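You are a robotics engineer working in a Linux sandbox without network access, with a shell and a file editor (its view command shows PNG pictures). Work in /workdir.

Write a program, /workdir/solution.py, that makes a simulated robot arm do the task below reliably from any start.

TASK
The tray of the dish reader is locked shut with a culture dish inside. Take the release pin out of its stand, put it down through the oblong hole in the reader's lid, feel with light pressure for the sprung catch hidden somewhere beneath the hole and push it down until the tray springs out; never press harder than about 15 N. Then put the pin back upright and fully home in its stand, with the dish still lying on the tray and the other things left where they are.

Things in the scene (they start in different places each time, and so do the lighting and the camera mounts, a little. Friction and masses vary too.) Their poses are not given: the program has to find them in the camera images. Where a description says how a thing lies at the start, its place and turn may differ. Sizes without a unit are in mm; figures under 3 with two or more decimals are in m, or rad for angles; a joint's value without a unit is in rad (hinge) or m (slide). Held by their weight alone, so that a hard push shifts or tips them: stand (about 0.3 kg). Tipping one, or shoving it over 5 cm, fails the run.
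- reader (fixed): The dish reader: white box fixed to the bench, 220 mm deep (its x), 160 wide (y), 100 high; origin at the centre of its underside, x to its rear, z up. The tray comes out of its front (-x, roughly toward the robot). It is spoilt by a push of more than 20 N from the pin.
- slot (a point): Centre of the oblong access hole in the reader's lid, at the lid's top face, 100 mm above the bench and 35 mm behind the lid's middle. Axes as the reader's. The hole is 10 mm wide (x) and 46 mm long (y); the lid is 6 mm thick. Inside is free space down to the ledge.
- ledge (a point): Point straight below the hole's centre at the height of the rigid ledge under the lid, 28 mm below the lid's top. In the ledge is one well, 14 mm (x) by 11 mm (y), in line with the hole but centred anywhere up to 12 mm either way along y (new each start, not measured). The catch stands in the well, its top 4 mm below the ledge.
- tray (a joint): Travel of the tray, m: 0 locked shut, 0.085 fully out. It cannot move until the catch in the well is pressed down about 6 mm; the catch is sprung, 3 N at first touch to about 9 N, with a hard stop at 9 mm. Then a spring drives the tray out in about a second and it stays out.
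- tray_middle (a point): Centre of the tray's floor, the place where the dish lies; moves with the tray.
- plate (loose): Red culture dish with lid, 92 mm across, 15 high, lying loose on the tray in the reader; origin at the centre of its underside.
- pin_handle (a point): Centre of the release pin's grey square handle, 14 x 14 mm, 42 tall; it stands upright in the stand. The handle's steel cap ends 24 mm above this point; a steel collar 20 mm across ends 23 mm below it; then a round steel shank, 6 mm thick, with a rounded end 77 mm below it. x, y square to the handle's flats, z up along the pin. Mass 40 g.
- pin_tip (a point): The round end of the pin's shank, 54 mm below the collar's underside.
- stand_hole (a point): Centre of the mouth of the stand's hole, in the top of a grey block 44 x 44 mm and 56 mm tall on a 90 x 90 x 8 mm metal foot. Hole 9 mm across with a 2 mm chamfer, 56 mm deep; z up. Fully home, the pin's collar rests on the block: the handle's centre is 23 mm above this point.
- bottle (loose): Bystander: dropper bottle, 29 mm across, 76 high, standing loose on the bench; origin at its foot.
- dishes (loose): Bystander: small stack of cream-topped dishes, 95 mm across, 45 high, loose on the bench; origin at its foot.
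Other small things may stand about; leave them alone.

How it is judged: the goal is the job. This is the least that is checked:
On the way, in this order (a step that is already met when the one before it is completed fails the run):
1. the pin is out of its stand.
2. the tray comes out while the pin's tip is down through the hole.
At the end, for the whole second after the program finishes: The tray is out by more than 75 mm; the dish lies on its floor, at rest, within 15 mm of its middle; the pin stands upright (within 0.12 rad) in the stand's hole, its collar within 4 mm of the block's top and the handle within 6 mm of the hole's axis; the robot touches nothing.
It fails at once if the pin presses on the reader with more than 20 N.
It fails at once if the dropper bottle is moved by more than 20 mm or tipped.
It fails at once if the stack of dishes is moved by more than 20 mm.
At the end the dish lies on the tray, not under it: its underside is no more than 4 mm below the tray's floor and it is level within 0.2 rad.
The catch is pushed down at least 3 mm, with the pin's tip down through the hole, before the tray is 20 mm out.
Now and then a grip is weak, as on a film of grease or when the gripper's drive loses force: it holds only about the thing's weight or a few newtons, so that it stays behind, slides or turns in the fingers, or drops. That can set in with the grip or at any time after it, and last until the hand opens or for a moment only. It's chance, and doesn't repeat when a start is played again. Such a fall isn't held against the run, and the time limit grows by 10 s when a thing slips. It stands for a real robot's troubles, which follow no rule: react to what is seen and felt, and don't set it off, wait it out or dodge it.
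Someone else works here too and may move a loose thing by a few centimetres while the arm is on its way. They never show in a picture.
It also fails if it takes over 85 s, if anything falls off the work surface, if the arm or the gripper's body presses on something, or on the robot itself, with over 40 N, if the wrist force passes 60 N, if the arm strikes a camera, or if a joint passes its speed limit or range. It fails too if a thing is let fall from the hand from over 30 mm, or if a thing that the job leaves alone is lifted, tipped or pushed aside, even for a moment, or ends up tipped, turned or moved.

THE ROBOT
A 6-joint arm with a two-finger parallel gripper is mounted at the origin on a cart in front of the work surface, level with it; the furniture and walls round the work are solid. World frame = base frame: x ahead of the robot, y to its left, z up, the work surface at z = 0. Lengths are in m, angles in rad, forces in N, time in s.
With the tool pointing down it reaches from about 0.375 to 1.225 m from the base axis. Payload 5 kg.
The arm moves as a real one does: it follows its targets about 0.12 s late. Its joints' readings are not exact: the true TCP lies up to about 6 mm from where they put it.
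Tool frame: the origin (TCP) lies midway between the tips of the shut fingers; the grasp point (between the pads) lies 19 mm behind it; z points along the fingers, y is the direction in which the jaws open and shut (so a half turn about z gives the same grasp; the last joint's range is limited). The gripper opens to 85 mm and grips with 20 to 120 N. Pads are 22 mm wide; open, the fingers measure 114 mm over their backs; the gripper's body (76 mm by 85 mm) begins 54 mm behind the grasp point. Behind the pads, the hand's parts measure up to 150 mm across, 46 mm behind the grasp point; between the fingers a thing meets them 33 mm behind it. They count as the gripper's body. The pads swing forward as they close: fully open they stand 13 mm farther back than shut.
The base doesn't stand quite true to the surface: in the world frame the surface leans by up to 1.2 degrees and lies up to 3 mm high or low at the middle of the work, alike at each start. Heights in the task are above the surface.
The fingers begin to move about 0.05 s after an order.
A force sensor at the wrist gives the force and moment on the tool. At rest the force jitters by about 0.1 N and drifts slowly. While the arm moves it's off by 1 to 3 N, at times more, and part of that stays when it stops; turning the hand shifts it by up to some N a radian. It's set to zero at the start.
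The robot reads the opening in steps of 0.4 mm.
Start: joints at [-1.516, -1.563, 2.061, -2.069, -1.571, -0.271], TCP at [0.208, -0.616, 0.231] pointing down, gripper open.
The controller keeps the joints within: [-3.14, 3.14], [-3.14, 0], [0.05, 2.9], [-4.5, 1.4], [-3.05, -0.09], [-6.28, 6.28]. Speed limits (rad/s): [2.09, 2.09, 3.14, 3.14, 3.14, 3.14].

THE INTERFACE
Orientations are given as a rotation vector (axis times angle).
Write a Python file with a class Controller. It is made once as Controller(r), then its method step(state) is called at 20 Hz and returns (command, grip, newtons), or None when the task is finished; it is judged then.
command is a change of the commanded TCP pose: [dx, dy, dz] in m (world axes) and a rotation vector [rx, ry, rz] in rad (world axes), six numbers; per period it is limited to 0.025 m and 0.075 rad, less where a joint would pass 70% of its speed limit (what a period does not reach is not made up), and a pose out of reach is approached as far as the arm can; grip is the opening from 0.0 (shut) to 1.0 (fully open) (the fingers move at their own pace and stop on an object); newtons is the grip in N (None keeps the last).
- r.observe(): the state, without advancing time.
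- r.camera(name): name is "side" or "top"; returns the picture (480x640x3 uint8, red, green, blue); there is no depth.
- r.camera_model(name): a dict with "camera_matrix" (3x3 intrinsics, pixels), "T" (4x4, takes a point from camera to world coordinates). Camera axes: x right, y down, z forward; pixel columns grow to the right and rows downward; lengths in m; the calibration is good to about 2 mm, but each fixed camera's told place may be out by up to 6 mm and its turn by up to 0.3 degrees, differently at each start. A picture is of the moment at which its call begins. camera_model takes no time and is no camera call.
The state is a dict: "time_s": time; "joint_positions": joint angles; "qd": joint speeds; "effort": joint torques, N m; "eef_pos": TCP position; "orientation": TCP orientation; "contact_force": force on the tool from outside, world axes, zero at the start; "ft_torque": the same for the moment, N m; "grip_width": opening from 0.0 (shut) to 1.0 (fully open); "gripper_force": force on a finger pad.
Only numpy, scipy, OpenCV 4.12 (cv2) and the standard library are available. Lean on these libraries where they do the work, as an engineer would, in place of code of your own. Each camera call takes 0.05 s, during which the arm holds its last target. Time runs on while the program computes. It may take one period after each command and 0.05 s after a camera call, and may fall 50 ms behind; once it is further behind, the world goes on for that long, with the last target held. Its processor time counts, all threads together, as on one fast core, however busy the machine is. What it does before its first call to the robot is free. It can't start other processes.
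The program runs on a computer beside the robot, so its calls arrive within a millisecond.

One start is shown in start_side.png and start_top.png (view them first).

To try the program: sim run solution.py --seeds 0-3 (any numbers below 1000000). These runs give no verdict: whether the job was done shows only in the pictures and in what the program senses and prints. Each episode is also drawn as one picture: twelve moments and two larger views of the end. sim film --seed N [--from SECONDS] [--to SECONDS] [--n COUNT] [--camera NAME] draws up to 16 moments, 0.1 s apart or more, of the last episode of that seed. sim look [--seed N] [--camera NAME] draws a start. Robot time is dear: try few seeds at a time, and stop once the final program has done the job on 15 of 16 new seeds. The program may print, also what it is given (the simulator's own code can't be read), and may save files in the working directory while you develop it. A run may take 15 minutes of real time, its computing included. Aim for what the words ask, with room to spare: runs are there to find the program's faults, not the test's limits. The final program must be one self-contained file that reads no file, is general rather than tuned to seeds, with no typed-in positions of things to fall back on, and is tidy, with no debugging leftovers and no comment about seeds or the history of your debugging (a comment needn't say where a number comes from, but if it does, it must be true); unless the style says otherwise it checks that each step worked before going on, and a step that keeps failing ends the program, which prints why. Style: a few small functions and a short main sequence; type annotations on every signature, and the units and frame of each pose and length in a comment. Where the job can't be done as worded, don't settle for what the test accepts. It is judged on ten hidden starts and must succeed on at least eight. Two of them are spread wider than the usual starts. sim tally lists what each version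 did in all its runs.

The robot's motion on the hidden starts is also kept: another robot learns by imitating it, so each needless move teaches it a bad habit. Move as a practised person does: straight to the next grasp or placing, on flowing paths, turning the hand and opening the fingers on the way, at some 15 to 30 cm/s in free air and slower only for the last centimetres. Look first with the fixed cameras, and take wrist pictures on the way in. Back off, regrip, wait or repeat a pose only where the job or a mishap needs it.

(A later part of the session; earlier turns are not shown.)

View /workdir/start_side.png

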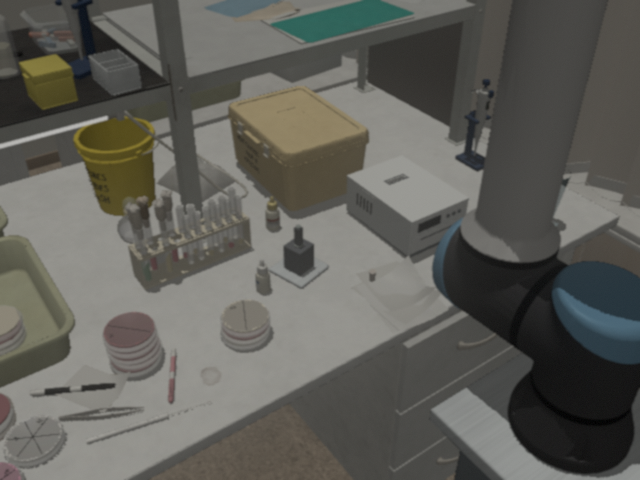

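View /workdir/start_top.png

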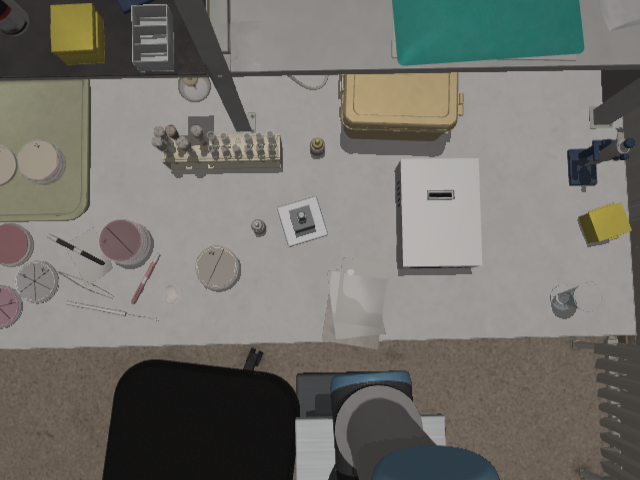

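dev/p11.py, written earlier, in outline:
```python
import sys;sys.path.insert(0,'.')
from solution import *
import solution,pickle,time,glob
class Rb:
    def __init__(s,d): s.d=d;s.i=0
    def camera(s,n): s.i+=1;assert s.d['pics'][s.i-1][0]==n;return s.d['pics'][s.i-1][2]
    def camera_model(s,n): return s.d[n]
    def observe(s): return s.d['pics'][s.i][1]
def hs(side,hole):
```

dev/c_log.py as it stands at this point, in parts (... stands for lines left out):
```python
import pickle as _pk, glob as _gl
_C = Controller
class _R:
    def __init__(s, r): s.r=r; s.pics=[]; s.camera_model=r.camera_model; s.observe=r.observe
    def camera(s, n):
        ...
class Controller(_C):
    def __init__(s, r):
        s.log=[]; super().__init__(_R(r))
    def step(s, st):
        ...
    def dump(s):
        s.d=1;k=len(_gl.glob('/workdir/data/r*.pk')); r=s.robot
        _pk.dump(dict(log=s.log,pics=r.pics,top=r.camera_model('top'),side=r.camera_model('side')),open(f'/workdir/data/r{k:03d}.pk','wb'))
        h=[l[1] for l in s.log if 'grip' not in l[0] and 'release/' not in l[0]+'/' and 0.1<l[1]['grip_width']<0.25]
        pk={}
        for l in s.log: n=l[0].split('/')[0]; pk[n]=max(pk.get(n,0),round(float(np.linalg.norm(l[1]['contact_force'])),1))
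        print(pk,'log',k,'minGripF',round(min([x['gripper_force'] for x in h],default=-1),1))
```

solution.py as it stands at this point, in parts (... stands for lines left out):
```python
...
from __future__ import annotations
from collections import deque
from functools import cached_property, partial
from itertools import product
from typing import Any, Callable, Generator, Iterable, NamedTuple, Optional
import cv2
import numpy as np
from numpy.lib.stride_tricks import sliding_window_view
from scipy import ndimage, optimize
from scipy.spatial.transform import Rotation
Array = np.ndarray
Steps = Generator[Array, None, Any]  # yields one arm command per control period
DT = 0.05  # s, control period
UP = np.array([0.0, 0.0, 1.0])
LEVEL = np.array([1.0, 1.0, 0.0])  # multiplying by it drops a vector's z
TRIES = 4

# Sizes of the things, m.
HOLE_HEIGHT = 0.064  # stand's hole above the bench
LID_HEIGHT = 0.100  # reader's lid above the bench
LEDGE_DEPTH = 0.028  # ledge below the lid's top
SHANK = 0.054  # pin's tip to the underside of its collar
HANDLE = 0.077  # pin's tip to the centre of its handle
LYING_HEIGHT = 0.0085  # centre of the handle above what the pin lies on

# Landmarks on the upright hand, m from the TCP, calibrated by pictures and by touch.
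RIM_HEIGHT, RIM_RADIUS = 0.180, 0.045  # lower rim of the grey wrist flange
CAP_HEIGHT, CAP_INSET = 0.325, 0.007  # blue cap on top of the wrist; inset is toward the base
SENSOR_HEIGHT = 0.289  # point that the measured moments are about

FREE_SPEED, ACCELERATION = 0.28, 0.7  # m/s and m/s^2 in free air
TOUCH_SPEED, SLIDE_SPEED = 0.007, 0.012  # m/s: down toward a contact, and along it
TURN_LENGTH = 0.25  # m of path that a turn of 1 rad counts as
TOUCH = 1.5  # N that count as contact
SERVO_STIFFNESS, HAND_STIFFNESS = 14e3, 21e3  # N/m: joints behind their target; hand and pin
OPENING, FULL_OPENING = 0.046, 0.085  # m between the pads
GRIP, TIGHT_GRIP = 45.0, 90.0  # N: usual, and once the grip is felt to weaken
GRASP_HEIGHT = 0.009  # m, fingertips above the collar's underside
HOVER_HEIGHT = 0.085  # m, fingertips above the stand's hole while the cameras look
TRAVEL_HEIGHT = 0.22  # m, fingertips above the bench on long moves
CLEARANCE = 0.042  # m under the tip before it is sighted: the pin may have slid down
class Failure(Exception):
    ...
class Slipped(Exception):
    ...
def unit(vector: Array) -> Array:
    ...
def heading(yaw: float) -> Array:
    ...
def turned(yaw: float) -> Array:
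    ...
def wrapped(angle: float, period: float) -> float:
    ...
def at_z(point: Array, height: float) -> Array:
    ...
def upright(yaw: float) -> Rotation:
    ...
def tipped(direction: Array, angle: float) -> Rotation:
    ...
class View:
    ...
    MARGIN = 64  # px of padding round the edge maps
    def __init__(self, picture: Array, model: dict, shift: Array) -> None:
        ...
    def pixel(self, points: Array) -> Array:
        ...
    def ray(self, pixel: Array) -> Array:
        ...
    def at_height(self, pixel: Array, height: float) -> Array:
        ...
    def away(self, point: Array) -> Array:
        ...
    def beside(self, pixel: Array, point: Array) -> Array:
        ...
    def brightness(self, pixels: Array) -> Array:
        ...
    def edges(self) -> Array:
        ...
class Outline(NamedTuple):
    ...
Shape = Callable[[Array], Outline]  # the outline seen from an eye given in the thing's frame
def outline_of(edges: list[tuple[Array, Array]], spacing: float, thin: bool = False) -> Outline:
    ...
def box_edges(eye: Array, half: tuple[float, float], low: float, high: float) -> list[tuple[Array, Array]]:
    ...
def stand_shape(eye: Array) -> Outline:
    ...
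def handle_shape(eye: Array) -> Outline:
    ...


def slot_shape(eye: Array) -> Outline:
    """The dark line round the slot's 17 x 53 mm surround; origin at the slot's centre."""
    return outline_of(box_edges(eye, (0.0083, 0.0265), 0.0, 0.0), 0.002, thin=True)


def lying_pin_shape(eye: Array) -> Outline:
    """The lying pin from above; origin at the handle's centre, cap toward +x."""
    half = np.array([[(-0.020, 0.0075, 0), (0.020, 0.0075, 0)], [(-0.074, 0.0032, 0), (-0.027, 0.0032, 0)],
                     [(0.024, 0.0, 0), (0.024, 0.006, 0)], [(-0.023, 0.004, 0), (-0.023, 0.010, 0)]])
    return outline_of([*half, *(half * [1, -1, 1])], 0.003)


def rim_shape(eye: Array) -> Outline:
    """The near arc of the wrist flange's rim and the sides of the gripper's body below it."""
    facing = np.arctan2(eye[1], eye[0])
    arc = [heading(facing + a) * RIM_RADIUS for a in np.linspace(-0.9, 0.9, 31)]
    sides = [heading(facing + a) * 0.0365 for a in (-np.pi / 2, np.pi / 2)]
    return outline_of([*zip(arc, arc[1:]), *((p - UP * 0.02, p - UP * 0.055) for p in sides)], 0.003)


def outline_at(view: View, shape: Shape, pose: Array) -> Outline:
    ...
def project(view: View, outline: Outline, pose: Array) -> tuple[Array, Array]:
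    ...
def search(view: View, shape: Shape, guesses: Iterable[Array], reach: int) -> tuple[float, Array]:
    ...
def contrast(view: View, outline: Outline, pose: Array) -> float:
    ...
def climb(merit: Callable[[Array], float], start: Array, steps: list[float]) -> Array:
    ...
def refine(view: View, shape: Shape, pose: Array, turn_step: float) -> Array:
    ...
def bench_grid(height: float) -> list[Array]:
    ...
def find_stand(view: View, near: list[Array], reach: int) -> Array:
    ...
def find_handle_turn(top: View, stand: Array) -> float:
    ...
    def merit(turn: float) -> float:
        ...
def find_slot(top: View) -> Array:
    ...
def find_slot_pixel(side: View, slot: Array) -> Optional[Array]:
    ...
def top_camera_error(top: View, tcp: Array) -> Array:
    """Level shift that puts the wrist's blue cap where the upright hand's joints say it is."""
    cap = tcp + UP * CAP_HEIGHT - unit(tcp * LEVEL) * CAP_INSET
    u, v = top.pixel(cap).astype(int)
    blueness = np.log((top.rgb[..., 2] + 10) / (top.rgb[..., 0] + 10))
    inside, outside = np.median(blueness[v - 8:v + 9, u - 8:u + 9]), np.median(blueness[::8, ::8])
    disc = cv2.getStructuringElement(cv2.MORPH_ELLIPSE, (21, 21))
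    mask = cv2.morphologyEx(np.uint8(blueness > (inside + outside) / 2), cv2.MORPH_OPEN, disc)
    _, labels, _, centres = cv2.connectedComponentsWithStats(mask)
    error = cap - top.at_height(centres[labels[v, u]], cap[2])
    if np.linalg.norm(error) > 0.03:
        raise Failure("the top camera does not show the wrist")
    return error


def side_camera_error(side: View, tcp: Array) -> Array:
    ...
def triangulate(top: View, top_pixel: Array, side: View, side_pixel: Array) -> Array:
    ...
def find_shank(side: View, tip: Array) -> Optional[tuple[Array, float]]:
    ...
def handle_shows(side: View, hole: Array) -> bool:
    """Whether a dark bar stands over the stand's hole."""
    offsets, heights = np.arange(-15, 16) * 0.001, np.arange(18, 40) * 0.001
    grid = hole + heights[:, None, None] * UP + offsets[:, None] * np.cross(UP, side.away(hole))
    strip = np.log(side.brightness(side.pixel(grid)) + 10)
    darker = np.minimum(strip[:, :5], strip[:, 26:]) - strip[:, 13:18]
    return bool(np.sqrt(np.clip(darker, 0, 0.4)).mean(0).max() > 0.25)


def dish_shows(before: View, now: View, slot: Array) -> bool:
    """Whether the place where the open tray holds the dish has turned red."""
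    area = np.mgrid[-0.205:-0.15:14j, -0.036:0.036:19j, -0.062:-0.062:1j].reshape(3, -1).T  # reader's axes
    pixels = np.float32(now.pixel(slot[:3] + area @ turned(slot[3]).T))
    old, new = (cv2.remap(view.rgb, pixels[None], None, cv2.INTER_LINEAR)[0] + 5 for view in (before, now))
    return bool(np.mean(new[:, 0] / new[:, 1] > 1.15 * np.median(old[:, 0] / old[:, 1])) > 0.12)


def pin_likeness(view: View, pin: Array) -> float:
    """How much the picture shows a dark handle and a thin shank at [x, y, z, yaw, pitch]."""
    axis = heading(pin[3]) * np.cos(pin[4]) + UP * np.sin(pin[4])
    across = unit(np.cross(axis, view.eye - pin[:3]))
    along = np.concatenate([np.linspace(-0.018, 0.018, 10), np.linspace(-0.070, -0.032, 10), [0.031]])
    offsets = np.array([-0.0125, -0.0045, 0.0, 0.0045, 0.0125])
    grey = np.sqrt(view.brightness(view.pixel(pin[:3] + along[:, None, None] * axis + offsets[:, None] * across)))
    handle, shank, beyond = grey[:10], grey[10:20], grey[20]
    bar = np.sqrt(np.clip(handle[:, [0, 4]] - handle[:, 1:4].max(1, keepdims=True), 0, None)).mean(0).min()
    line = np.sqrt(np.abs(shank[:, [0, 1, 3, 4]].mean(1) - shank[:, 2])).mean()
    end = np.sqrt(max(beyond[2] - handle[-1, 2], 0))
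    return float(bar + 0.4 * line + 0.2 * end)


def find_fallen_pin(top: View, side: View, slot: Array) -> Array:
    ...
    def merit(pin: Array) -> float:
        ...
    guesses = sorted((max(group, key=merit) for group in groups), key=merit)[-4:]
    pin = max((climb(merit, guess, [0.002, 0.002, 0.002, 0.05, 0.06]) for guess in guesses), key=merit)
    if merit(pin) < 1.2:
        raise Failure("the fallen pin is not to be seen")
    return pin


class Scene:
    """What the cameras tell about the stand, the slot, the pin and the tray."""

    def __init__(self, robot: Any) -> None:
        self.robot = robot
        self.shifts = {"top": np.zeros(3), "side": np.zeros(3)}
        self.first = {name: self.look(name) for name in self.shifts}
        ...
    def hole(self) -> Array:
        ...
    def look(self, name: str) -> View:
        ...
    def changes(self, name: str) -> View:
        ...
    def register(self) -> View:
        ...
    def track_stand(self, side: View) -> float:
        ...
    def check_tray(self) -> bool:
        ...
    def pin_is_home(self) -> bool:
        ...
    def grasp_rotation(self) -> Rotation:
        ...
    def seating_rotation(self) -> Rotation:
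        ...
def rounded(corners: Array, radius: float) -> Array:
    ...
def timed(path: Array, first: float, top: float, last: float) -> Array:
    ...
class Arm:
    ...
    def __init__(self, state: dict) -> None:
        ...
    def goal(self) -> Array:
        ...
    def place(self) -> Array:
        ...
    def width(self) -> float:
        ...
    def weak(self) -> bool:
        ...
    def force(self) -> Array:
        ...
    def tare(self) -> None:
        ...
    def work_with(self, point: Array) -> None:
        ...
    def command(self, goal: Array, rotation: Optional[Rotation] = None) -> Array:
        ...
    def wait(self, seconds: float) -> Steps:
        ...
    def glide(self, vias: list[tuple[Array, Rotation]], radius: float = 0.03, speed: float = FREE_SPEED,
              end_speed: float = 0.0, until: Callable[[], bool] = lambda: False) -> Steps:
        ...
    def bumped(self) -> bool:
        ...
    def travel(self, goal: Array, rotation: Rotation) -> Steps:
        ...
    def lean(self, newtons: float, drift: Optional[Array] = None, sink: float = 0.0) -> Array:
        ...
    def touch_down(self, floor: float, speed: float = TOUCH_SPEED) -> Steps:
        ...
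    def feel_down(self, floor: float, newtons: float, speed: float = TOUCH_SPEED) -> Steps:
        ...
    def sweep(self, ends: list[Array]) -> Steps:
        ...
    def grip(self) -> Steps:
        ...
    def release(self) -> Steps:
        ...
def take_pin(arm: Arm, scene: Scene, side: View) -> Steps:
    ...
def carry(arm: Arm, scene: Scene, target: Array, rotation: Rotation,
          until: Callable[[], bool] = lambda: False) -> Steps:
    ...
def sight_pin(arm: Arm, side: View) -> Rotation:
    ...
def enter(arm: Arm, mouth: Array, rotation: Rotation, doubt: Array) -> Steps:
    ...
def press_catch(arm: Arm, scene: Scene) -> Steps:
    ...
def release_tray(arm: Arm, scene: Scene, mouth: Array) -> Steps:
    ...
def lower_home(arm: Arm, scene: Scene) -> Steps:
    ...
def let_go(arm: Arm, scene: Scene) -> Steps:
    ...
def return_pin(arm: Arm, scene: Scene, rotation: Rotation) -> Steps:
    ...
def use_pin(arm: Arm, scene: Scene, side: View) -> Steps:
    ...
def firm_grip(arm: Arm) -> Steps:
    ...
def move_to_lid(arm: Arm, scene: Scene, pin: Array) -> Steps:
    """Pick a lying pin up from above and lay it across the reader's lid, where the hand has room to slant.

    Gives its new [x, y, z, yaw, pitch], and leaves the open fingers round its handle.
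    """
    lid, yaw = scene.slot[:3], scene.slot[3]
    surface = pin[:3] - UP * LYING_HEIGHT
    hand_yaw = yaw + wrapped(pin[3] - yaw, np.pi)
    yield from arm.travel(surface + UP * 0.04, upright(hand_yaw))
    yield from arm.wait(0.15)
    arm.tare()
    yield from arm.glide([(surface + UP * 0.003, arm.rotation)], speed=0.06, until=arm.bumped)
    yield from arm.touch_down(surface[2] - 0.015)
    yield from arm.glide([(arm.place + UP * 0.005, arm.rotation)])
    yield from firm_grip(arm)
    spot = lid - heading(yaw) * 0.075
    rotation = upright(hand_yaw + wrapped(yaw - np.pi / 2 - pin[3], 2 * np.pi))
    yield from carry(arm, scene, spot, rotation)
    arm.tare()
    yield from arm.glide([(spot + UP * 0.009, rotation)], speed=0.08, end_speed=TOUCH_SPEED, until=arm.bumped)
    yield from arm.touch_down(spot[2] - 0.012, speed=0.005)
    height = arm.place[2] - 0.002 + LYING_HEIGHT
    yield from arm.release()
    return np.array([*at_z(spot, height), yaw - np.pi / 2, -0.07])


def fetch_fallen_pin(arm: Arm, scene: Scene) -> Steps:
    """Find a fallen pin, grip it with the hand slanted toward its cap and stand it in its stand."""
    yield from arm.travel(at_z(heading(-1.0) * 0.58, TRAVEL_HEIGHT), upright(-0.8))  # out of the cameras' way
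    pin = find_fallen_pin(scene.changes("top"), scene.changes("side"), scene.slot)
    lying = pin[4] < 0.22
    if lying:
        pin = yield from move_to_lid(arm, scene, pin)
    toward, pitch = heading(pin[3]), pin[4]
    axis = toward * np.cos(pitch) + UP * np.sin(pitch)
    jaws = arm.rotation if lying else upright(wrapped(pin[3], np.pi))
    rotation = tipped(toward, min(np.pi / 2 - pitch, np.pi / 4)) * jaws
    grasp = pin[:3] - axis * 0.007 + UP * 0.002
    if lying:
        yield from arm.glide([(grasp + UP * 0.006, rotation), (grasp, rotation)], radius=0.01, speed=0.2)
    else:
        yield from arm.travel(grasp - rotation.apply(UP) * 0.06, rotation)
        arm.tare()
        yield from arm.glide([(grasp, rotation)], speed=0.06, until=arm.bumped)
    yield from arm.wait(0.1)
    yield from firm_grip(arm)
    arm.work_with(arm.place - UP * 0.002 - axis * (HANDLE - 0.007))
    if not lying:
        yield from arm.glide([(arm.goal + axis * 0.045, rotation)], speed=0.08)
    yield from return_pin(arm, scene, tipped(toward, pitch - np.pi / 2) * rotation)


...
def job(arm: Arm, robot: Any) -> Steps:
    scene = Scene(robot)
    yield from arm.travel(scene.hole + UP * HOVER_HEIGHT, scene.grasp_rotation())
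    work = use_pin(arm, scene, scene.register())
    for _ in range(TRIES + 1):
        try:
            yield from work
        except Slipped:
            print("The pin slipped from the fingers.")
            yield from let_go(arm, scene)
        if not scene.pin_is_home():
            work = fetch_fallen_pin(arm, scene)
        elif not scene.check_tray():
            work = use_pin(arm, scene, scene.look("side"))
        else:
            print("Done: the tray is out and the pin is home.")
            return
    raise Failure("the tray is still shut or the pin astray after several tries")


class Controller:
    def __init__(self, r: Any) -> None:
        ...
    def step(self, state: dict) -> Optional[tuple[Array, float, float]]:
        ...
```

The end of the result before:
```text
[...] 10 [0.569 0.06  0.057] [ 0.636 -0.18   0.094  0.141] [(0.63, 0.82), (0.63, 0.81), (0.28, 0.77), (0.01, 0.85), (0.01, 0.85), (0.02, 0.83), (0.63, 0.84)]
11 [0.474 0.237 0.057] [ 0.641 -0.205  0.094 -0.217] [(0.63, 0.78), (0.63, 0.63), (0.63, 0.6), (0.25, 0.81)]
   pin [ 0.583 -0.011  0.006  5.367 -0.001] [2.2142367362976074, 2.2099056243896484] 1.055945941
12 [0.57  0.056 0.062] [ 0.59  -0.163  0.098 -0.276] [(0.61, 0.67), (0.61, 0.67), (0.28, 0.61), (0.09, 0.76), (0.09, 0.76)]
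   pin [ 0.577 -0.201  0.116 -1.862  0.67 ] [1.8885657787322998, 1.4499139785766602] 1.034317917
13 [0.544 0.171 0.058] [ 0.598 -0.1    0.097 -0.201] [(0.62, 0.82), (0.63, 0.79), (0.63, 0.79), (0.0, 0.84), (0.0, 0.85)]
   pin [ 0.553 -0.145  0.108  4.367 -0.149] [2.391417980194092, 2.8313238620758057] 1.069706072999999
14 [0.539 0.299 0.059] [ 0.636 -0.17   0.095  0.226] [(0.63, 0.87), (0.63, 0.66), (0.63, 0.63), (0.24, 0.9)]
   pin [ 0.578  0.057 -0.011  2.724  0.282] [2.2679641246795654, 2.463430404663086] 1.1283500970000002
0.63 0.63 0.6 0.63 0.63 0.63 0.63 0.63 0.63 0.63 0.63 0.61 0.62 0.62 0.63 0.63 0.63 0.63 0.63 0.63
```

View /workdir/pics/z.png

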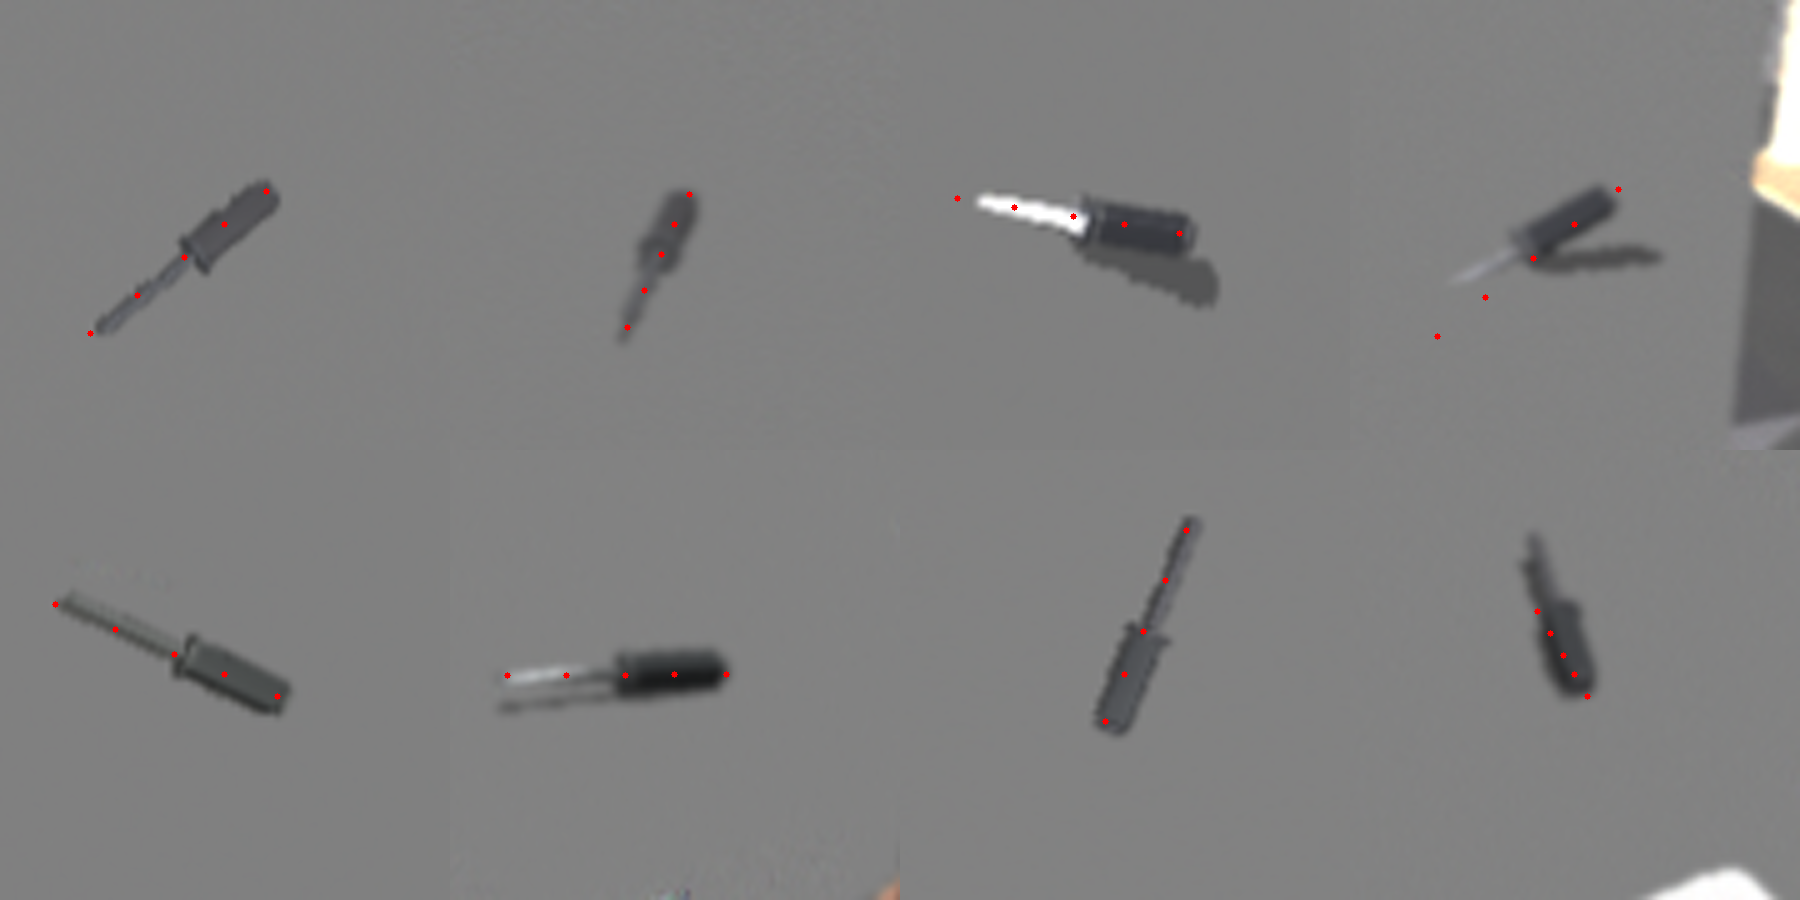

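```bash
cd /workdir; python3 - <<'E'
s=open('solution.py').read()
a=s.index("def pin_likeness");b=s.index("class Scene")
s=s[:a]+'''def pin_axis(pin: Array) -> Array:
    """Unit vector from tip to cap of a pin given as [x, y, z, yaw, pitch]."""
    return heading(pin[3]) * np.cos(pin[4]) + UP * np.sin(pin[4])


def pin_likeness(view: View, pin: Array) -> float:
    """How much the picture shows a dark handle and a thin shank at [x, y, z, yaw, pitch]."""
    axis = pin_axis(pin)
    along = np.concatenate([np.linspace(-0.02, 0.02, 10), np.linspace(-0.07, -0.03, 10), [0.029]])
    across = np.array([-12.5, -7, -4, 0, 4, 7, 12.5])[:, None] * 1e-3 * unit(np.cross(axis, view.eye - pin[:3]))
    grey = np.sqrt(view.brightness(view.pixel(pin[:3] + along[:, None, None] * axis + across)))
    handle, shank, beyond = grey[:10, 1:6].mean(1), grey[10:20], grey[20, 2:5].mean()
    bar = np.clip(grey[:10, [0, 6]] - handle[:, None], 0, None).mean(0).min()
    line = np.minimum(np.abs(shank[:, [1, 5]].mean(1) - shank[:, 3]), 2).mean()
    ends = max(beyond - handle[-1], 0) + max(shank[-1, [1, 5]].mean() - handle[0], 0)
    return float(np.sqrt(bar * (bar + line + 0.3 * ends)))


def find_fallen_pin(top: View, side: View, slot: Array) -> Array:
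    """[x, y, z, yaw, pitch] of the handle of a pin that lies about or leans in the slot.

    The two views show only what has changed since the start. Yaw and pitch point to the cap.
    """
    def merit(pin: Array) -> float:
        return pin_likeness(top, pin) * pin_likeness(side, pin)

    heights = slot[2] + LYING_HEIGHT - np.array([LID_HEIGHT, DISH_DEPTH, 0.0])  # bench, dish, lid
    matches = [search(top, lying_pin_shape, [np.append(point, k * np.pi / 18) for k in range(36)], 28)[1]
               for point in bench_grid(heights.mean())]
    lying = max((np.array([*top.at_height(top.pixel(pose[:3]), z), pose[3], LYING_PITCH])
                 for pose, z in product(matches, heights)), key=merit)
    lying[:4] = refine(top, lying_pin_shape, lying[:4], 0.05)
    leans = product(slot[3] + np.array([-np.pi, np.pi]) / 2, np.linspace(0.0, 0.02, 6),
                    np.linspace(0.028, 0.052, 7), np.linspace(0.3, 1.4, 12))
    leaning = max((np.array([*(slot[:3] + heading(yaw) * (start + out * np.cos(pitch)) + UP * out * np.sin(pitch)),
                             yaw, pitch]) for yaw, start, out, pitch in leans), key=merit)
    pin = max(lying, climb(merit, leaning, [0.002, 0.002, 0.002, 0, 0.06]), key=merit)
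    if merit(pin) < 1.0:
        raise Failure("the fallen pin is not to be seen")
    return pin


'''+s[b:]
s=s.replace("LYING_HEIGHT = 0.0085  # centre of the handle above what the pin lies on","DISH_DEPTH = 0.062  # top of the dish below the lid's top, roughly\nLYING_HEIGHT, LYING_PITCH = 0.0085, -0.07  # a lying pin: handle's centre above the surface; slope, rad")
s=s.replace("-0.062:-0.062:1j]","0:0:1j]").replace("now.pixel(slot[:3] + area","now.pixel(slot[:3] - UP * DISH_DEPTH + area")
s=s.replace("yaw - np.pi / 2, -0.07])","yaw - np.pi / 2, LYING_PITCH])").replace("lying = pin[4] < 0.22","lying = pin[4] < 0.2")
s=s.replace("    toward, pitch = heading(pin[3]), pin[4]\n    axis = toward * np.cos(pitch) + UP * np.sin(pitch)\n","    toward, pitch, axis = heading(pin[3]), pin[4], pin_axis(pin)\n")
s=s.replace(".max() > 0.25)",".max() > 0.42)")
a=s.index("    for _ in range(TRIES + 1):");b=s.index("class Controller")
s=s[:a]+'''    for _ in range(TRIES + 1):
        try:
            yield from work
        except Slipped:
            print("The pin slipped from the fingers.")
            yield from let_go(arm, scene)
            if not scene.pin_is_home():
                work = fetch_fallen_pin(arm, scene)
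                continue
        if scene.check_tray():
            print("Done: the tray is out and the pin is home.")
            return
        work = use_pin(arm, scene, scene.look("side"))
    raise Failure("the tray is still shut or the pin astray after several tries")


'''+s[b:]
open('solution.py','w').write(s)
E
python3 dev/p11.py | grep pin
cat > dev/run.sh <<'E'
cd /workdir; cat solution.py $2 dev/c_log.py > dev/t.py; a=${1%-*}; b=${1#*-}; for s in $(seq $a $b); do sim run dev/t.py --seeds $s-$s | grep -v '^1 run\|printed:' | sed 's/(forces smoothed.*limit)//; s/DBG //'; done
E
python3 - <<'E'
s=open('/workdir/dev/c_log.py').read()
s=s.replace("names[2:]","names[1:]").replace("n=l[0].split('/')[0];","n=([x for x in l[0].split('/') if x!='use_pin']+[''])[0];")
s+='''
def _wrap(name, fmt):
    f=globals()[name]
    def g(*a,**k):
        r=f(*a,**k); print(name, fmt(r,*a)); return r
    globals()[name]=g
_wrap('find_shank', lambda r,side,tip: r and (((r[0]-tip)*1e3).round(1), round(float(r[1]),2)))
_wrap('find_fallen_pin', lambda r,*a: r.round(3))
_ts=Scene.track_stand
def _t2(s,side):
    r=_ts(s,side)
    if r>.002: print('stand moved',round(r*1e3,1))
    return r
Scene.track_stand=_t2
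'''
open('/workdir/dev/c_log.py','w').write(s)
E
```

View /workdir/pics/z.png

```text
   pin [ 0.586 -0.016  0.002  5.369 -0.07 ] [3.1634366512298584, 2.0267462730407715] 0.7538508620000002
   pin [ 0.575 -0.202  0.122 -1.846  0.551] [2.0529370307922363, 1.94234299659729] 0.7625997359999994
   pin [ 0.552 -0.148  0.105  4.333 -0.07 ] [3.958826780319214, 3.7036662101745605] 0.7520716180000004
Traceback (most recent call last):
  File "/workdir/dev/p11.py", line 27, in <module>
    r.i=len(d['pics'])-2;T,S=sc.changes('top'),sc.changes('side');t=time.process_time();pin=find_fallen_pin(T,S,sc.slot)
                                                                                            ~~~~~~~~~~~~~~~^^^^^^^^^^^^^
  File "/workdir/solution.py", line 437, in find_fallen_pin
    raise Failure("the fallen pin is not to be seen")
solution.Failure: the fallen pin is not to be seen
```

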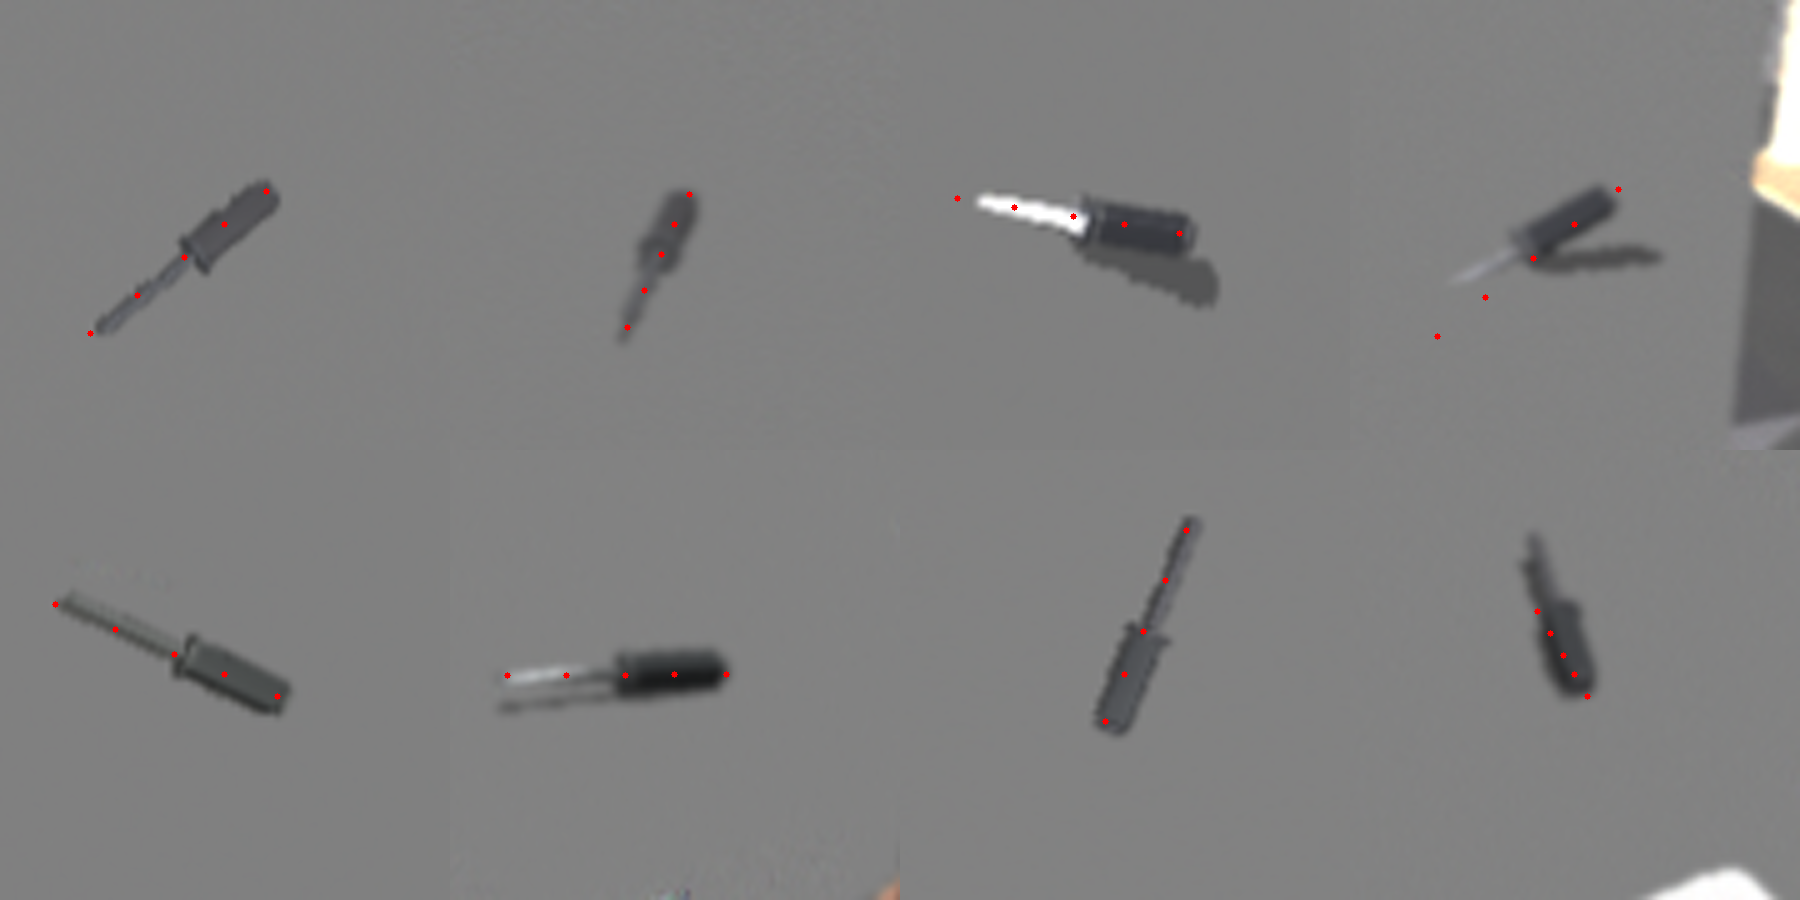

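```bash
cd /workdir; cat > dev/p12.py <<'E'
from p11 import *
for k in range(1,15):
    d,r,sc=load(k);T,S=sc.first['top'],sc.first['side']
    a=find_stand(T,[sc.hole],10);sl=find_slot(T);sl=T.at_height(T.pixel(sl[:3]),sc.slot[2])
    print(k,'side-top lateral mm: hole',round((sc.hole-a[:3])@np.cross(UP,S.away(sc.hole))*1e3,1),'slot',round((sc.slot[:3]-sl)@np.cross(UP,S.away(sl))*1e3,1),(sc.shifts['top']*1e3).round(1),(sc.shifts['side']*1e3).round(1))
r.i=len(d['pics'])-2;T,S=sc.changes('top'),sc.changes('side')
s,p=search(T,lying_pin_shape,[np.array([.578,.057,.003,k*np.pi/18]) for k in range(36)],20);p=refine(T,lying_pin_shape,p,.05);pin=np.r_[p,-.07];print(s,pin,pin_likeness(T,pin))
l=np.cross(UP,S.away(p[:3]));print([round(pin_likeness(S,pin+np.r_[l*o*1e-3,0,0]),2) for o in range(-10,11,2)])
E
python3 dev/p12.py
```

```text
1 side-top lateral mm: hole 4.5 slot 7.2 [-10.8  -2.2   0. ] [-0.7 -1.2  5. ]
2 side-top lateral mm: hole 2.9 slot 2.8 [-1.7 -8.   0. ] [ 1.3  2.3 -4.4]
3 side-top lateral mm: hole 6.0 slot 9.6 [-11.6  -2.5   0. ] [-4.  -6.8 -4.3]
4 side-top lateral mm: hole 4.2 slot 4.3 [-5.9  2.8  0. ] [-0.2 -0.3 -8. ]
5 side-top lateral mm: hole 5.3 slot 6.7 [-0.6 -3.   0. ] [ 0.2  0.3 -0.3]
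6 side-top lateral mm: hole 5.1 slot 5.1 [-5.7  1.   0. ] [ 0.2  0.2 -4.9]
7 side-top lateral mm: hole 5.6 slot 2.4 [-4.8  0.2  0. ] [-1.4 -1.8 -6.8]
8 side-top lateral mm: hole 2.3 slot 2.9 [-5.  -0.7  0. ] [-2.2 -3.2 -4.1]
9 side-top lateral mm: hole 3.9 slot 3.8 [-5.6  1.5  0. ] [ 4.1  5.3 -9.6]
10 side-top lateral mm: hole 4.7 slot 6.2 [-13.4  -1.6   0. ] [-3.8 -5.1  5.5]
11 side-top lateral mm: hole 2.2 slot 4.4 [-5.7 -2.5 -0. ] [-3.5 -5.3 -0.4]
12 side-top lateral mm: hole 5.0 slot 7.2 [-0.1  1.5  0. ] [ -4.4  -5.7 -10.6]
13 side-top lateral mm: hole 3.8 slot 4.7 [-5.4 -3.8  0. ] [-2.6 -4.1 -3.1]
14 side-top lateral mm: hole 2.0 slot 6.7 [-4.2 -9.7  0. ] [-1.3 -2.5 -3.8]
0.9263449907302856 [ 0.574  0.056  0.003  2.774 -0.07 ] 3.6654486656188965
[0.0, 0.0, 0.0, 0.0, 0.0, 0.0, 0.36, 1.79, 3.43, 3.89, 2.79]
```

```bash
cd /workdir; cat > dev/p13.py <<'E'
from p11 import *
rows=[]
solution.CAP_INSET=0
for k in range(1,14):
    d,r,sc=load(k);g=[l[1] for l in d['log'] if l[0].endswith('grip')][-1];X=Rotation.from_rotvec(g['orientation']).apply([1,0,0])
    pred=(sc.hole-g['eef_pos'])@X*1e3;out=[]
    for n,st,im in d['pics']:
        if n=='side' and .15<st['grip_width']<.18 and st['eef_pos'][2]>.14 and (st['eef_pos'][1]>0 or st['eef_pos'][2]>.18):
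            v=View(im,d[n],0);p=st['eef_pos']
            try: v.eye=v.eye+side_camera_error(v,p)
            except Failure: continue
            tip=p-UP*.063;q=find_shank(v,tip);l=np.cross(UP,v.away(p));X=Rotation.from_rotvec(st['orientation']).apply([1,0,0])
            if q: out.append((round(float((q[0]-tip)@l*1e3),1),round(float(X@l),2),round(float((q[0]-tip)[2]*1e3),1),round(float(q[1]),2)))
    print(k,'pred x (no inset)',round(pred,1),'holez',round(sc.hole[2]*1e3,1),'graspz',round(g['eef_pos'][2]*1e3,1),out)
E
python3 dev/p13.py
```

```text
1 pred x (no inset) 0.1 holez 53.7 graspz 63.2 [(-2.0, 0.47, 1.5, 0.0), (3.0, -0.33, 1.5, 0.03)]
2 pred x (no inset) 0.6 holez 57.1 graspz 69.4 [(-0.5, 0.84, -2.0, 0.0), (0.0, 0.1, -4.0, 0.0)]
3 pred x (no inset) -1.6 holez 55.9 graspz 64.6 [(-2.5, 0.52, 0.5, -0.03), (-4.6, 0.65, -1.5, -0.03)]
4 pred x (no inset) 3.0 holez 58.1 graspz 69.9 [(-0.5, 0.74, 0.5, 0.0), (-0.5, 0.31, -1.0, 0.0)]
5 pred x (no inset) 2.0 holez 56.7 graspz 68.2 [(0.0, 0.48, 1.0, 0.0), (-0.6, 0.82, -0.5, -0.03)]
6 pred x (no inset) 3.7 holez 56.6 graspz 68.3 [(1.0, 0.56, 0.5, 0.0), (1.5, 0.31, 0.5, 0.03)]
7 pred x (no inset) 3.1 holez 56.2 graspz 67.8 [(-1.0, 0.63, 1.0, 0.0), (1.5, -0.18, 0.0, 0.0)]
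8 pred x (no inset) 3.0 holez 53.1 graspz 64.9 [(-2.0, 0.52, 1.5, 0.0), (-1.5, 0.48, 0.5, 0.0)]
9 pred x (no inset) 3.2 holez 57.6 graspz 69.3 [(-1.0, 0.81, 0.0, -0.03), (0.0, 0.2, -1.5, 0.0)]
10 pred x (no inset) 1.5 holez 53.1 graspz 65.1 [(-1.0, 0.78, 2.0, -0.03), (-0.6, 0.97, -2.5, -0.03)]
11 pred x (no inset) 1.4 holez 54.3 graspz 65.9 []
12 pred x (no inset) 3.1 holez 57.6 graspz 70.5 [(0.0, 0.47, 1.0, 0.0)]
13 pred x (no inset) 4.2 holez 54.1 graspz 66.7 [(0.0, 0.51, 1.0, 0.0)]
```

```bash
cd /workdir; python3 - <<'E'
s=open('solution.py').read()
s=s.replace("RIM_HEIGHT, RIM_RADIUS = 0.180","RIM_HEIGHT, RIM_RADIUS = 0.181")
s=s.replace("CAP_HEIGHT, CAP_INSET = 0.325, 0.007  # blue cap on top of the wrist; inset is toward the base","CAP = np.array([-0.003, 0.003, 0.325])  # blue cap on top of the wrist: away from the base, left, up")
s=s.replace("cap = tcp + UP * CAP_HEIGHT - unit(tcp * LEVEL) * CAP_INSET","cap = tcp + turned(np.arctan2(tcp[1], tcp[0])) @ CAP")
s=s.replace('''    def merit(pin: Array) -> float:
        return pin_likeness(top, pin) * pin_likeness(side, pin)
''','''    def merit(pin: Array) -> float:
        return pin_likeness(top, pin) * pin_likeness(side, pin)

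    def loose_merit(pin: Array) -> float:
        play = np.append(np.cross(UP, side.away(pin[:3])), [0, 0]) * 0.003  # the cameras may disagree a little
        return pin_likeness(top, pin) * max(pin_likeness(side, pin + k * play) for k in range(-2, 3))
''')
s=s.replace("in product(matches, heights)), key=merit)","in product(matches, heights)), key=loose_merit)")
s=s.replace('''0, 0.06]), key=merit)
    if merit(pin) < 1.0:''','''0, 0.06]), key=loose_merit)
    if loose_merit(pin) < 1.0:''')
open('solution.py','w').write(s)
E
python3 dev/p11.py | grep pin; python3 dev/p12.py | head -14 | cut -c1-50;  bash dev/run.sh 15-16
```

View /workdir/pics/z.png

```text
   pin [ 0.586 -0.009  0.004  5.367 -0.07 ] [3.2793641090393066, 2.2535417079925537] 0.8351458620000001
   pin [ 0.579 -0.202  0.116 -1.846  0.697] [2.3668270111083984, 2.0986673831939697] 0.8268753950000001
   pin [ 0.554 -0.144  0.107  4.334 -0.07 ] [3.9521453380584717, 4.505209445953369] 0.8310732199999986
   pin [ 0.575  0.061  0.006  2.774 -0.07 ] [3.6611344814300537, 2.196049690246582] 0.8352824340000016
1 side-top lateral mm: hole -0.4 slot 2.2 [-8.3  2
2 side-top lateral mm: hole -1.8 slot -1.9 [ 0.  -
3 side-top lateral mm: hole 1.1 slot 4.6 [-8.8  1.
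4 side-top lateral mm: hole 0.2 slot -0.8 [-2.7  6
5 side-top lateral mm: hole 0.3 slot 1.7 [2.4 1.  
6 side-top lateral mm: hole 0.2 slot 0.2 [-2.   4.
7 side-top lateral mm: hole 0.7 slot -2.6 [-1.7  4
8 side-top lateral mm: hole -2.7 slot -2.2 [-1.9  
9 side-top lateral mm: hole -2.2 slot -1.7 [-2.3  
10 side-top lateral mm: hole -0.2 slot 1.3 [-9.7  
11 side-top lateral mm: hole -2.7 slot -0.5 [-3.4 
12 side-top lateral mm: hole 0.2 slot 2.1 [3.6 4.8
13 side-top lateral mm: hole -1.1 slot -0.3 [-2.5 
14 side-top lateral mm: hole 1.4 slot 2.0 [-2.2 -5
seed 15: stopped at 24.19 s: the program stopped with an error, or used up its computing time (24.19 s, 0.34 s of it while the program computed)
  peaks : {'wrist_N': 10.34, 'joint_speed': 0.26}
    Traceback (most recent call last):
      File "/workdir/dev/t.py", line 961, in step
        if out is None or st['time_s']>84.5 and not hasattr(s,'d'): s.dump()
                                                                    ~~~~~~^^
      File "/workdir/dev/t.py", line 964, in dump
        s.d=1;k=len(_gl.glob('/workdir/data/r*.pk')); r=s.robot
                                                        ^^^^^^^
    AttributeError: 'Controller' object has no attribute 'robot'
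    find_shank (array([-1. , -1.1, -1.5]), 0.0)
    find_shank (array([ 1.6,  2.6, -2. ]), 0.0)
    Done: the tray is out and the pin is home.
seed 15 drawn, picture: /workdir/pics/film_37_15.png
seed 16: stopped at 22.52 s: the program stopped with an error, or used up its computing time (22.52 s, 0.47 s of it while the program computed)
  peaks : {'wrist_N': 9.66, 'joint_speed': 0.24}
    Traceback (most recent call last):
      File "/workdir/dev/t.py", line 961, in step
        if out is None or st['time_s']>84.5 and not hasattr(s,'d'): s.dump()
                                                                    ~~~~~~^^
      File "/workdir/dev/t.py", line 964, in dump
        s.d=1;k=len(_gl.glob('/workdir/data/r*.pk')); r=s.robot
                                                        ^^^^^^^
    AttributeError: 'Controller' object has no attribute 'robot'
    find_shank (array([-0.4, -0.4, -0.5]), 0.0)
    find_shank (array([ 0.3,  0.4, -1.5]), 0.0)
    Done: the tray is out and the pin is home.
seed 16 drawn, picture: /workdir/pics/film_38_16.png
```

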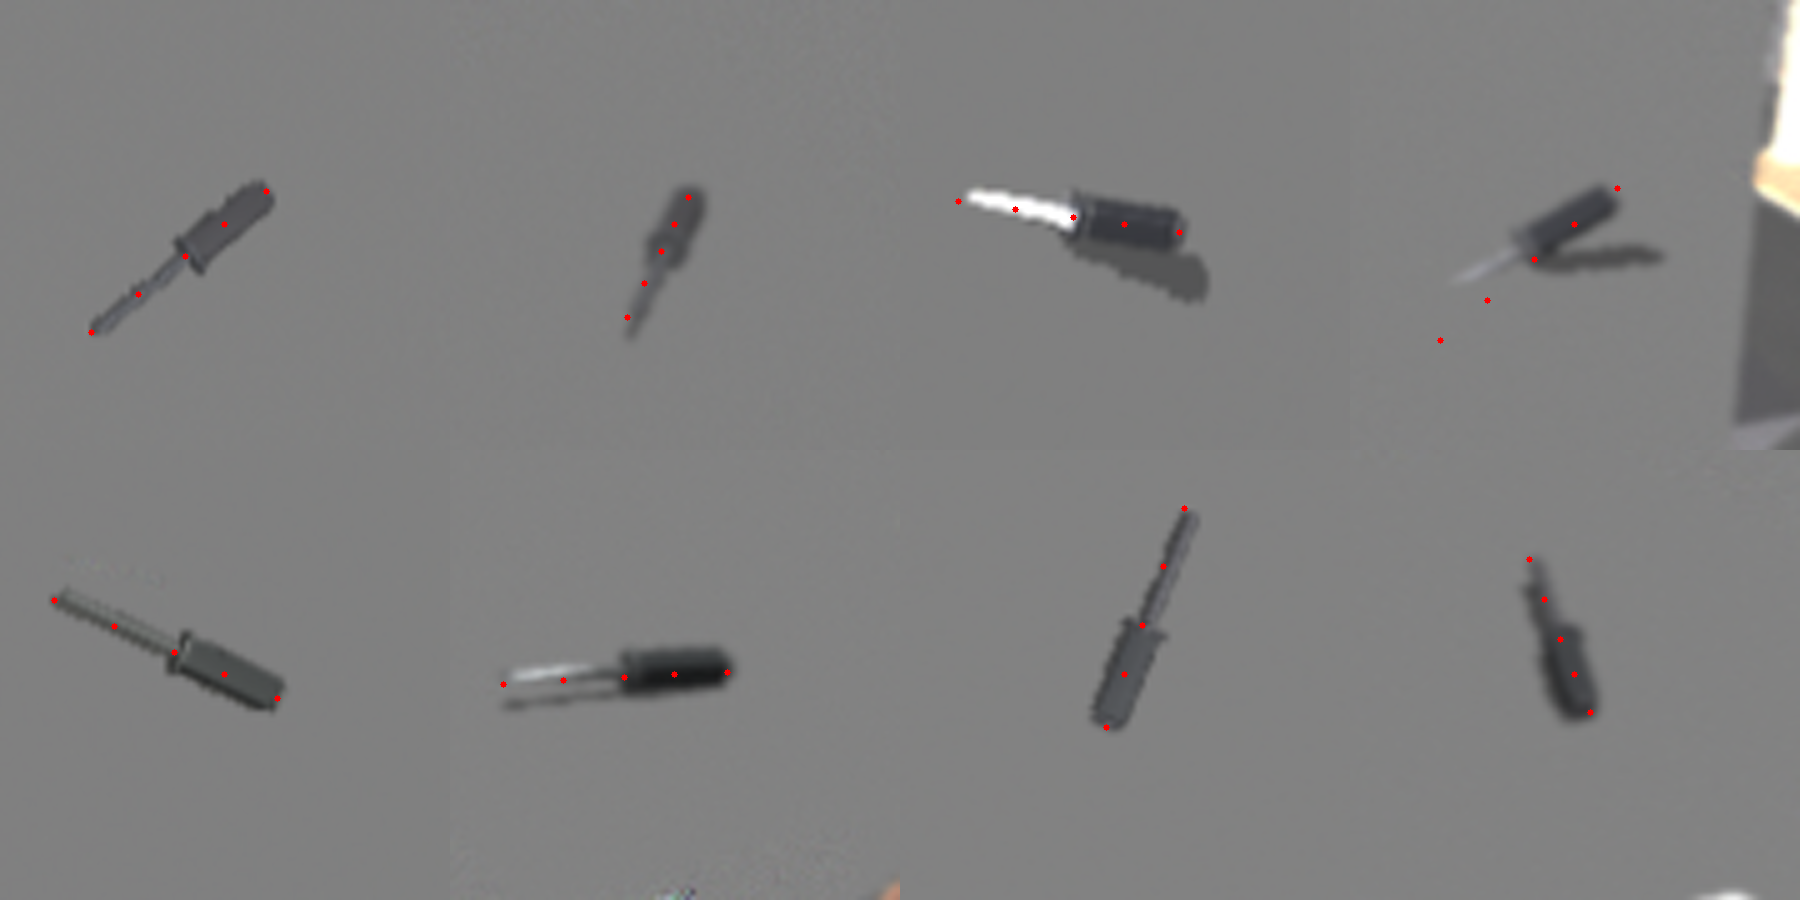

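```bash
cd /workdir; sed -i 's/s.log=\[\]; super().__init__(_R(r))/s.log=[]; s.robot=_R(r); super().__init__(s.robot)/' dev/c_log.py; cat > dev/p14.py <<'E'
from p11 import *
d,r,sc=load(12);r.i=len(d['pics'])-2;T,S=sc.changes('top'),sc.changes('side')
def mk(mode):
  def f(view,pin):
    axis = pin_axis(pin)
    along = np.concatenate([np.linspace(-0.02, 0.02, 10), np.linspace(-0.07, -0.03, 10), [0.029]])
    across = np.array([-12.5, -7, -4, 0, 4, 7, 12.5])[:, None] * 1e-3 * unit(np.cross(axis, view.eye - pin[:3]))
    grey = np.sqrt(view.brightness(view.pixel(pin[:3] + along[:, None, None] * axis + across)))
    handle, shank, beyond = grey[:10, 1:6].mean(1), grey[10:20], grey[20, 2:5].mean()
    B = np.clip(grey[:10, [0, 6]] - handle[:, None], 0, None).mean(0)
    line = np.minimum(np.abs(shank[:, [1, 5]].mean(1) - shank[:, 3]), 2).mean()
    ends = max(beyond - handle[-1], 0) + max(shank[-1, [1, 5]].mean() - handle[0], 0)
    if mode==0: return np.sqrt(B.min()*(B.max()+line+.3*ends))
    if mode==1: return np.sqrt(B.min()*(B.max()+2*line+.3*ends))
    if mode==2: return B.min()**.3*(B.max()+line+.3*ends)**.7
  return f
for m in range(3):
    solution.pin_likeness=mk(m);print(m,find_fallen_pin(T,S,sc.slot),sc.slot)
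E
python3 dev/p14.py
```

```text
0 [ 0.578 -0.201  0.119 -1.846  0.642] [ 0.59  -0.163  0.099 -0.276]
1 [ 0.578 -0.201  0.119 -1.846  0.635] [ 0.59  -0.163  0.099 -0.276]
2 [ 0.578 -0.201  0.119 -1.846  0.646] [ 0.59  -0.163  0.099 -0.276]
```

```bash
cd /workdir; python3 - <<'E'
s=open('solution.py').read()
a=s.index("def lying_pin_shape");b=s.index("def rim_shape")
s=s[:a]+'''def pin_shape(eye: Array, pitch: float = 0.0) -> Outline:
    """The whole pin; origin at the handle's centre, cap toward +x and raised by `pitch`."""
    axis = np.array([np.cos(pitch), 0.0, np.sin(pitch)])
    frame = np.array([axis, unit(np.cross(axis, eye))])
    half = np.array([[(-0.020, 0.0075), (0.020, 0.0075)], [(-0.074, 0.0032), (-0.027, 0.0032)],
                     [(0.024, 0.0), (0.024, 0.006)], [(-0.023, 0.004), (-0.023, 0.010)]])  # along, across
    return outline_of([*(half @ frame), *(half * [1, -1] @ frame)], 0.003)


'''+s[b:]
s=s.replace("lying_pin_shape","pin_shape")
a=s.index("def find_fallen_pin");b=s.index("class Scene")
s=s[:a]+'''def pin_merit(top: View, side: View, pin: Array) -> float:
    """Likeness in both views, which may disagree a little sideways."""
    play = np.append(np.cross(UP, side.away(pin[:3])), [0, 0]) * 0.003
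    return pin_likeness(top, pin) * max(pin_likeness(side, pin + k * play) for k in range(-2, 3))


def best_lying_pin(top: View, side: View, slot: Array) -> Array:
    """Likeliest [x, y, z, yaw, pitch] of the pin lying on the bench, the dish or the lid."""
    heights = slot[2] + LYING_HEIGHT - np.array([LID_HEIGHT, DISH_DEPTH, 0.0])
    matches = [search(top, pin_shape, [np.append(point, k * np.pi / 18) for k in range(36)], 28)[1]
               for point in bench_grid(heights.mean())]
    pin = max((np.array([*top.at_height(top.pixel(pose[:3]), z), pose[3], LYING_PITCH])
               for pose, z in product(matches, heights)), key=partial(pin_merit, top, side))
    return np.append(refine(top, pin_shape, pin[:4], 0.05), LYING_PITCH)


def best_leaning_pin(top: View, side: View, slot: Array) -> Array:
    """Likeliest [x, y, z, yaw, pitch] of the pin leaning toward either end of the slot."""
    def edge_fit(pin: Array) -> float:
        return sum(contrast(view, outline_at(view, partial(pin_shape, pitch=pin[4]), pin), pin) for view in (top, side))

    leans = product(slot[3] + np.array([-np.pi, np.pi]) / 2, np.linspace(0.0, 0.02, 6),
                    np.linspace(0.028, 0.052, 7), np.linspace(0.3, 1.4, 12))
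    pin = max((np.array([*(slot[:3] + heading(yaw) * (start + out * np.cos(pitch)) + UP * out * np.sin(pitch)),
                         yaw, pitch]) for yaw, start, out, pitch in leans),
              key=lambda pin: pin_likeness(top, pin) * pin_likeness(side, pin))
    return max((climb(edge_fit, pin + [0, 0, 0, 0, change], [0.002, 0.002, 0.002, 0, 0.06])
                for change in (-0.2, 0.0, 0.2)), key=edge_fit)


def find_fallen_pin(top: View, side: View, slot: Array) -> Array:
    """[x, y, z, yaw, pitch] of a fallen pin's handle, from views of what has changed since the start."""
    merit = partial(pin_merit, top, side)
    pin = max(best_lying_pin(top, side, slot), best_leaning_pin(top, side, slot), key=merit)
    if merit(pin) < 1.0:
        raise Failure("the fallen pin is not to be seen")
    return pin


'''+s[b:]
open('solution.py','w').write(s)
E
python3 dev/p11.py | grep pin
mk(){ (cat dev/drop.py; echo "WHEN=lambda n,p,a: $1"; echo "$2") > dev/d.py; }
mk "'carry' in n and p[1]<0.13 and p[2]>.14"; bash dev/run.sh 10-10 dev/d.py
mk "'enter' in n"; bash dev/run.sh 11-11 dev/d.py
```

```text
   pin [ 0.586 -0.009  0.004  5.368 -0.07 ] [3.270981550216675, 2.254707098007202] 0.9845201980000002
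   pin [ 0.579 -0.202  0.119 -1.846  0.569] [2.06154203414917, 2.1099307537078857] 1.0409545880000008
   pin [ 0.554 -0.144  0.107  4.336 -0.07 ] [3.9569222927093506, 4.557067394256592] 0.9413373539999998
   pin [ 0.576  0.061  0.006  2.775 -0.07 ] [3.658520460128784, 2.186173439025879] 0.9461757789999989
seed 10: ran (55.29 s, 1.29 s of it while the program computed)
  peaks : {'wrist_N': 30.31, 'joint_speed': 0.43}
    STAGED 7.2667 [0.513 0.128 0.161]
    The pin slipped from the fingers.
    find_fallen_pin [ 5.560e-01 -1.400e-02  4.000e-03  4.883e+00 -7.000e-02]
    find_shank (array([ 0.3,  0.4, -0.5]), 0.0)
    find_shank (array([-1.1, -1.1, -1.5]), 0.0)
    find_shank (array([ 1.1,  1.7, -4.5]), 0.0)
    Done: the tray is out and the pin is home.
    {'travel': 3.1, 'take_pin': 2.1, 'carry': 3.5, 'let_go': 5.1, 'fetch_fallen_pin': 37.1, 'release_tray': 9.7, 'return_pin': 10.0, '': 1.0} log 15 minGripF 0.0
seed 10 drawn, picture: /workdir/pics/film_39_10.png
seed 11: ran (52.06 s, 1.21 s of it while the program computed)
  peaks : {'wrist_N': 19.7, 'joint_speed': 0.4}
    find_shank (array([ 0.3,  0.4, -0.5]), 0.0)
    STAGED 7.7 [ 0.588 -0.17   0.142]
    The pin slipped from the fingers.
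    find_fallen_pin [ 0.553 -0.237  0.108  4.172 -0.07 ]
    find_shank None
    stand moved 2.1
    find_shank (array([ 0.3,  0.4, -1.5]), 0.0)
    find_shank None
    Done: the tray is out and the pin is home.
    {'travel': 3.3, 'take_pin': 2.8, 'carry': 3.0, 'release_tray': 9.9, 'let_go': 1.2, 'fetch_fallen_pin': 24.6, 'return_pin': 10.5, '': 1.0} log 16 minGripF 0.0
seed 11 drawn, picture: /workdir/pics/film_40_11.png
```

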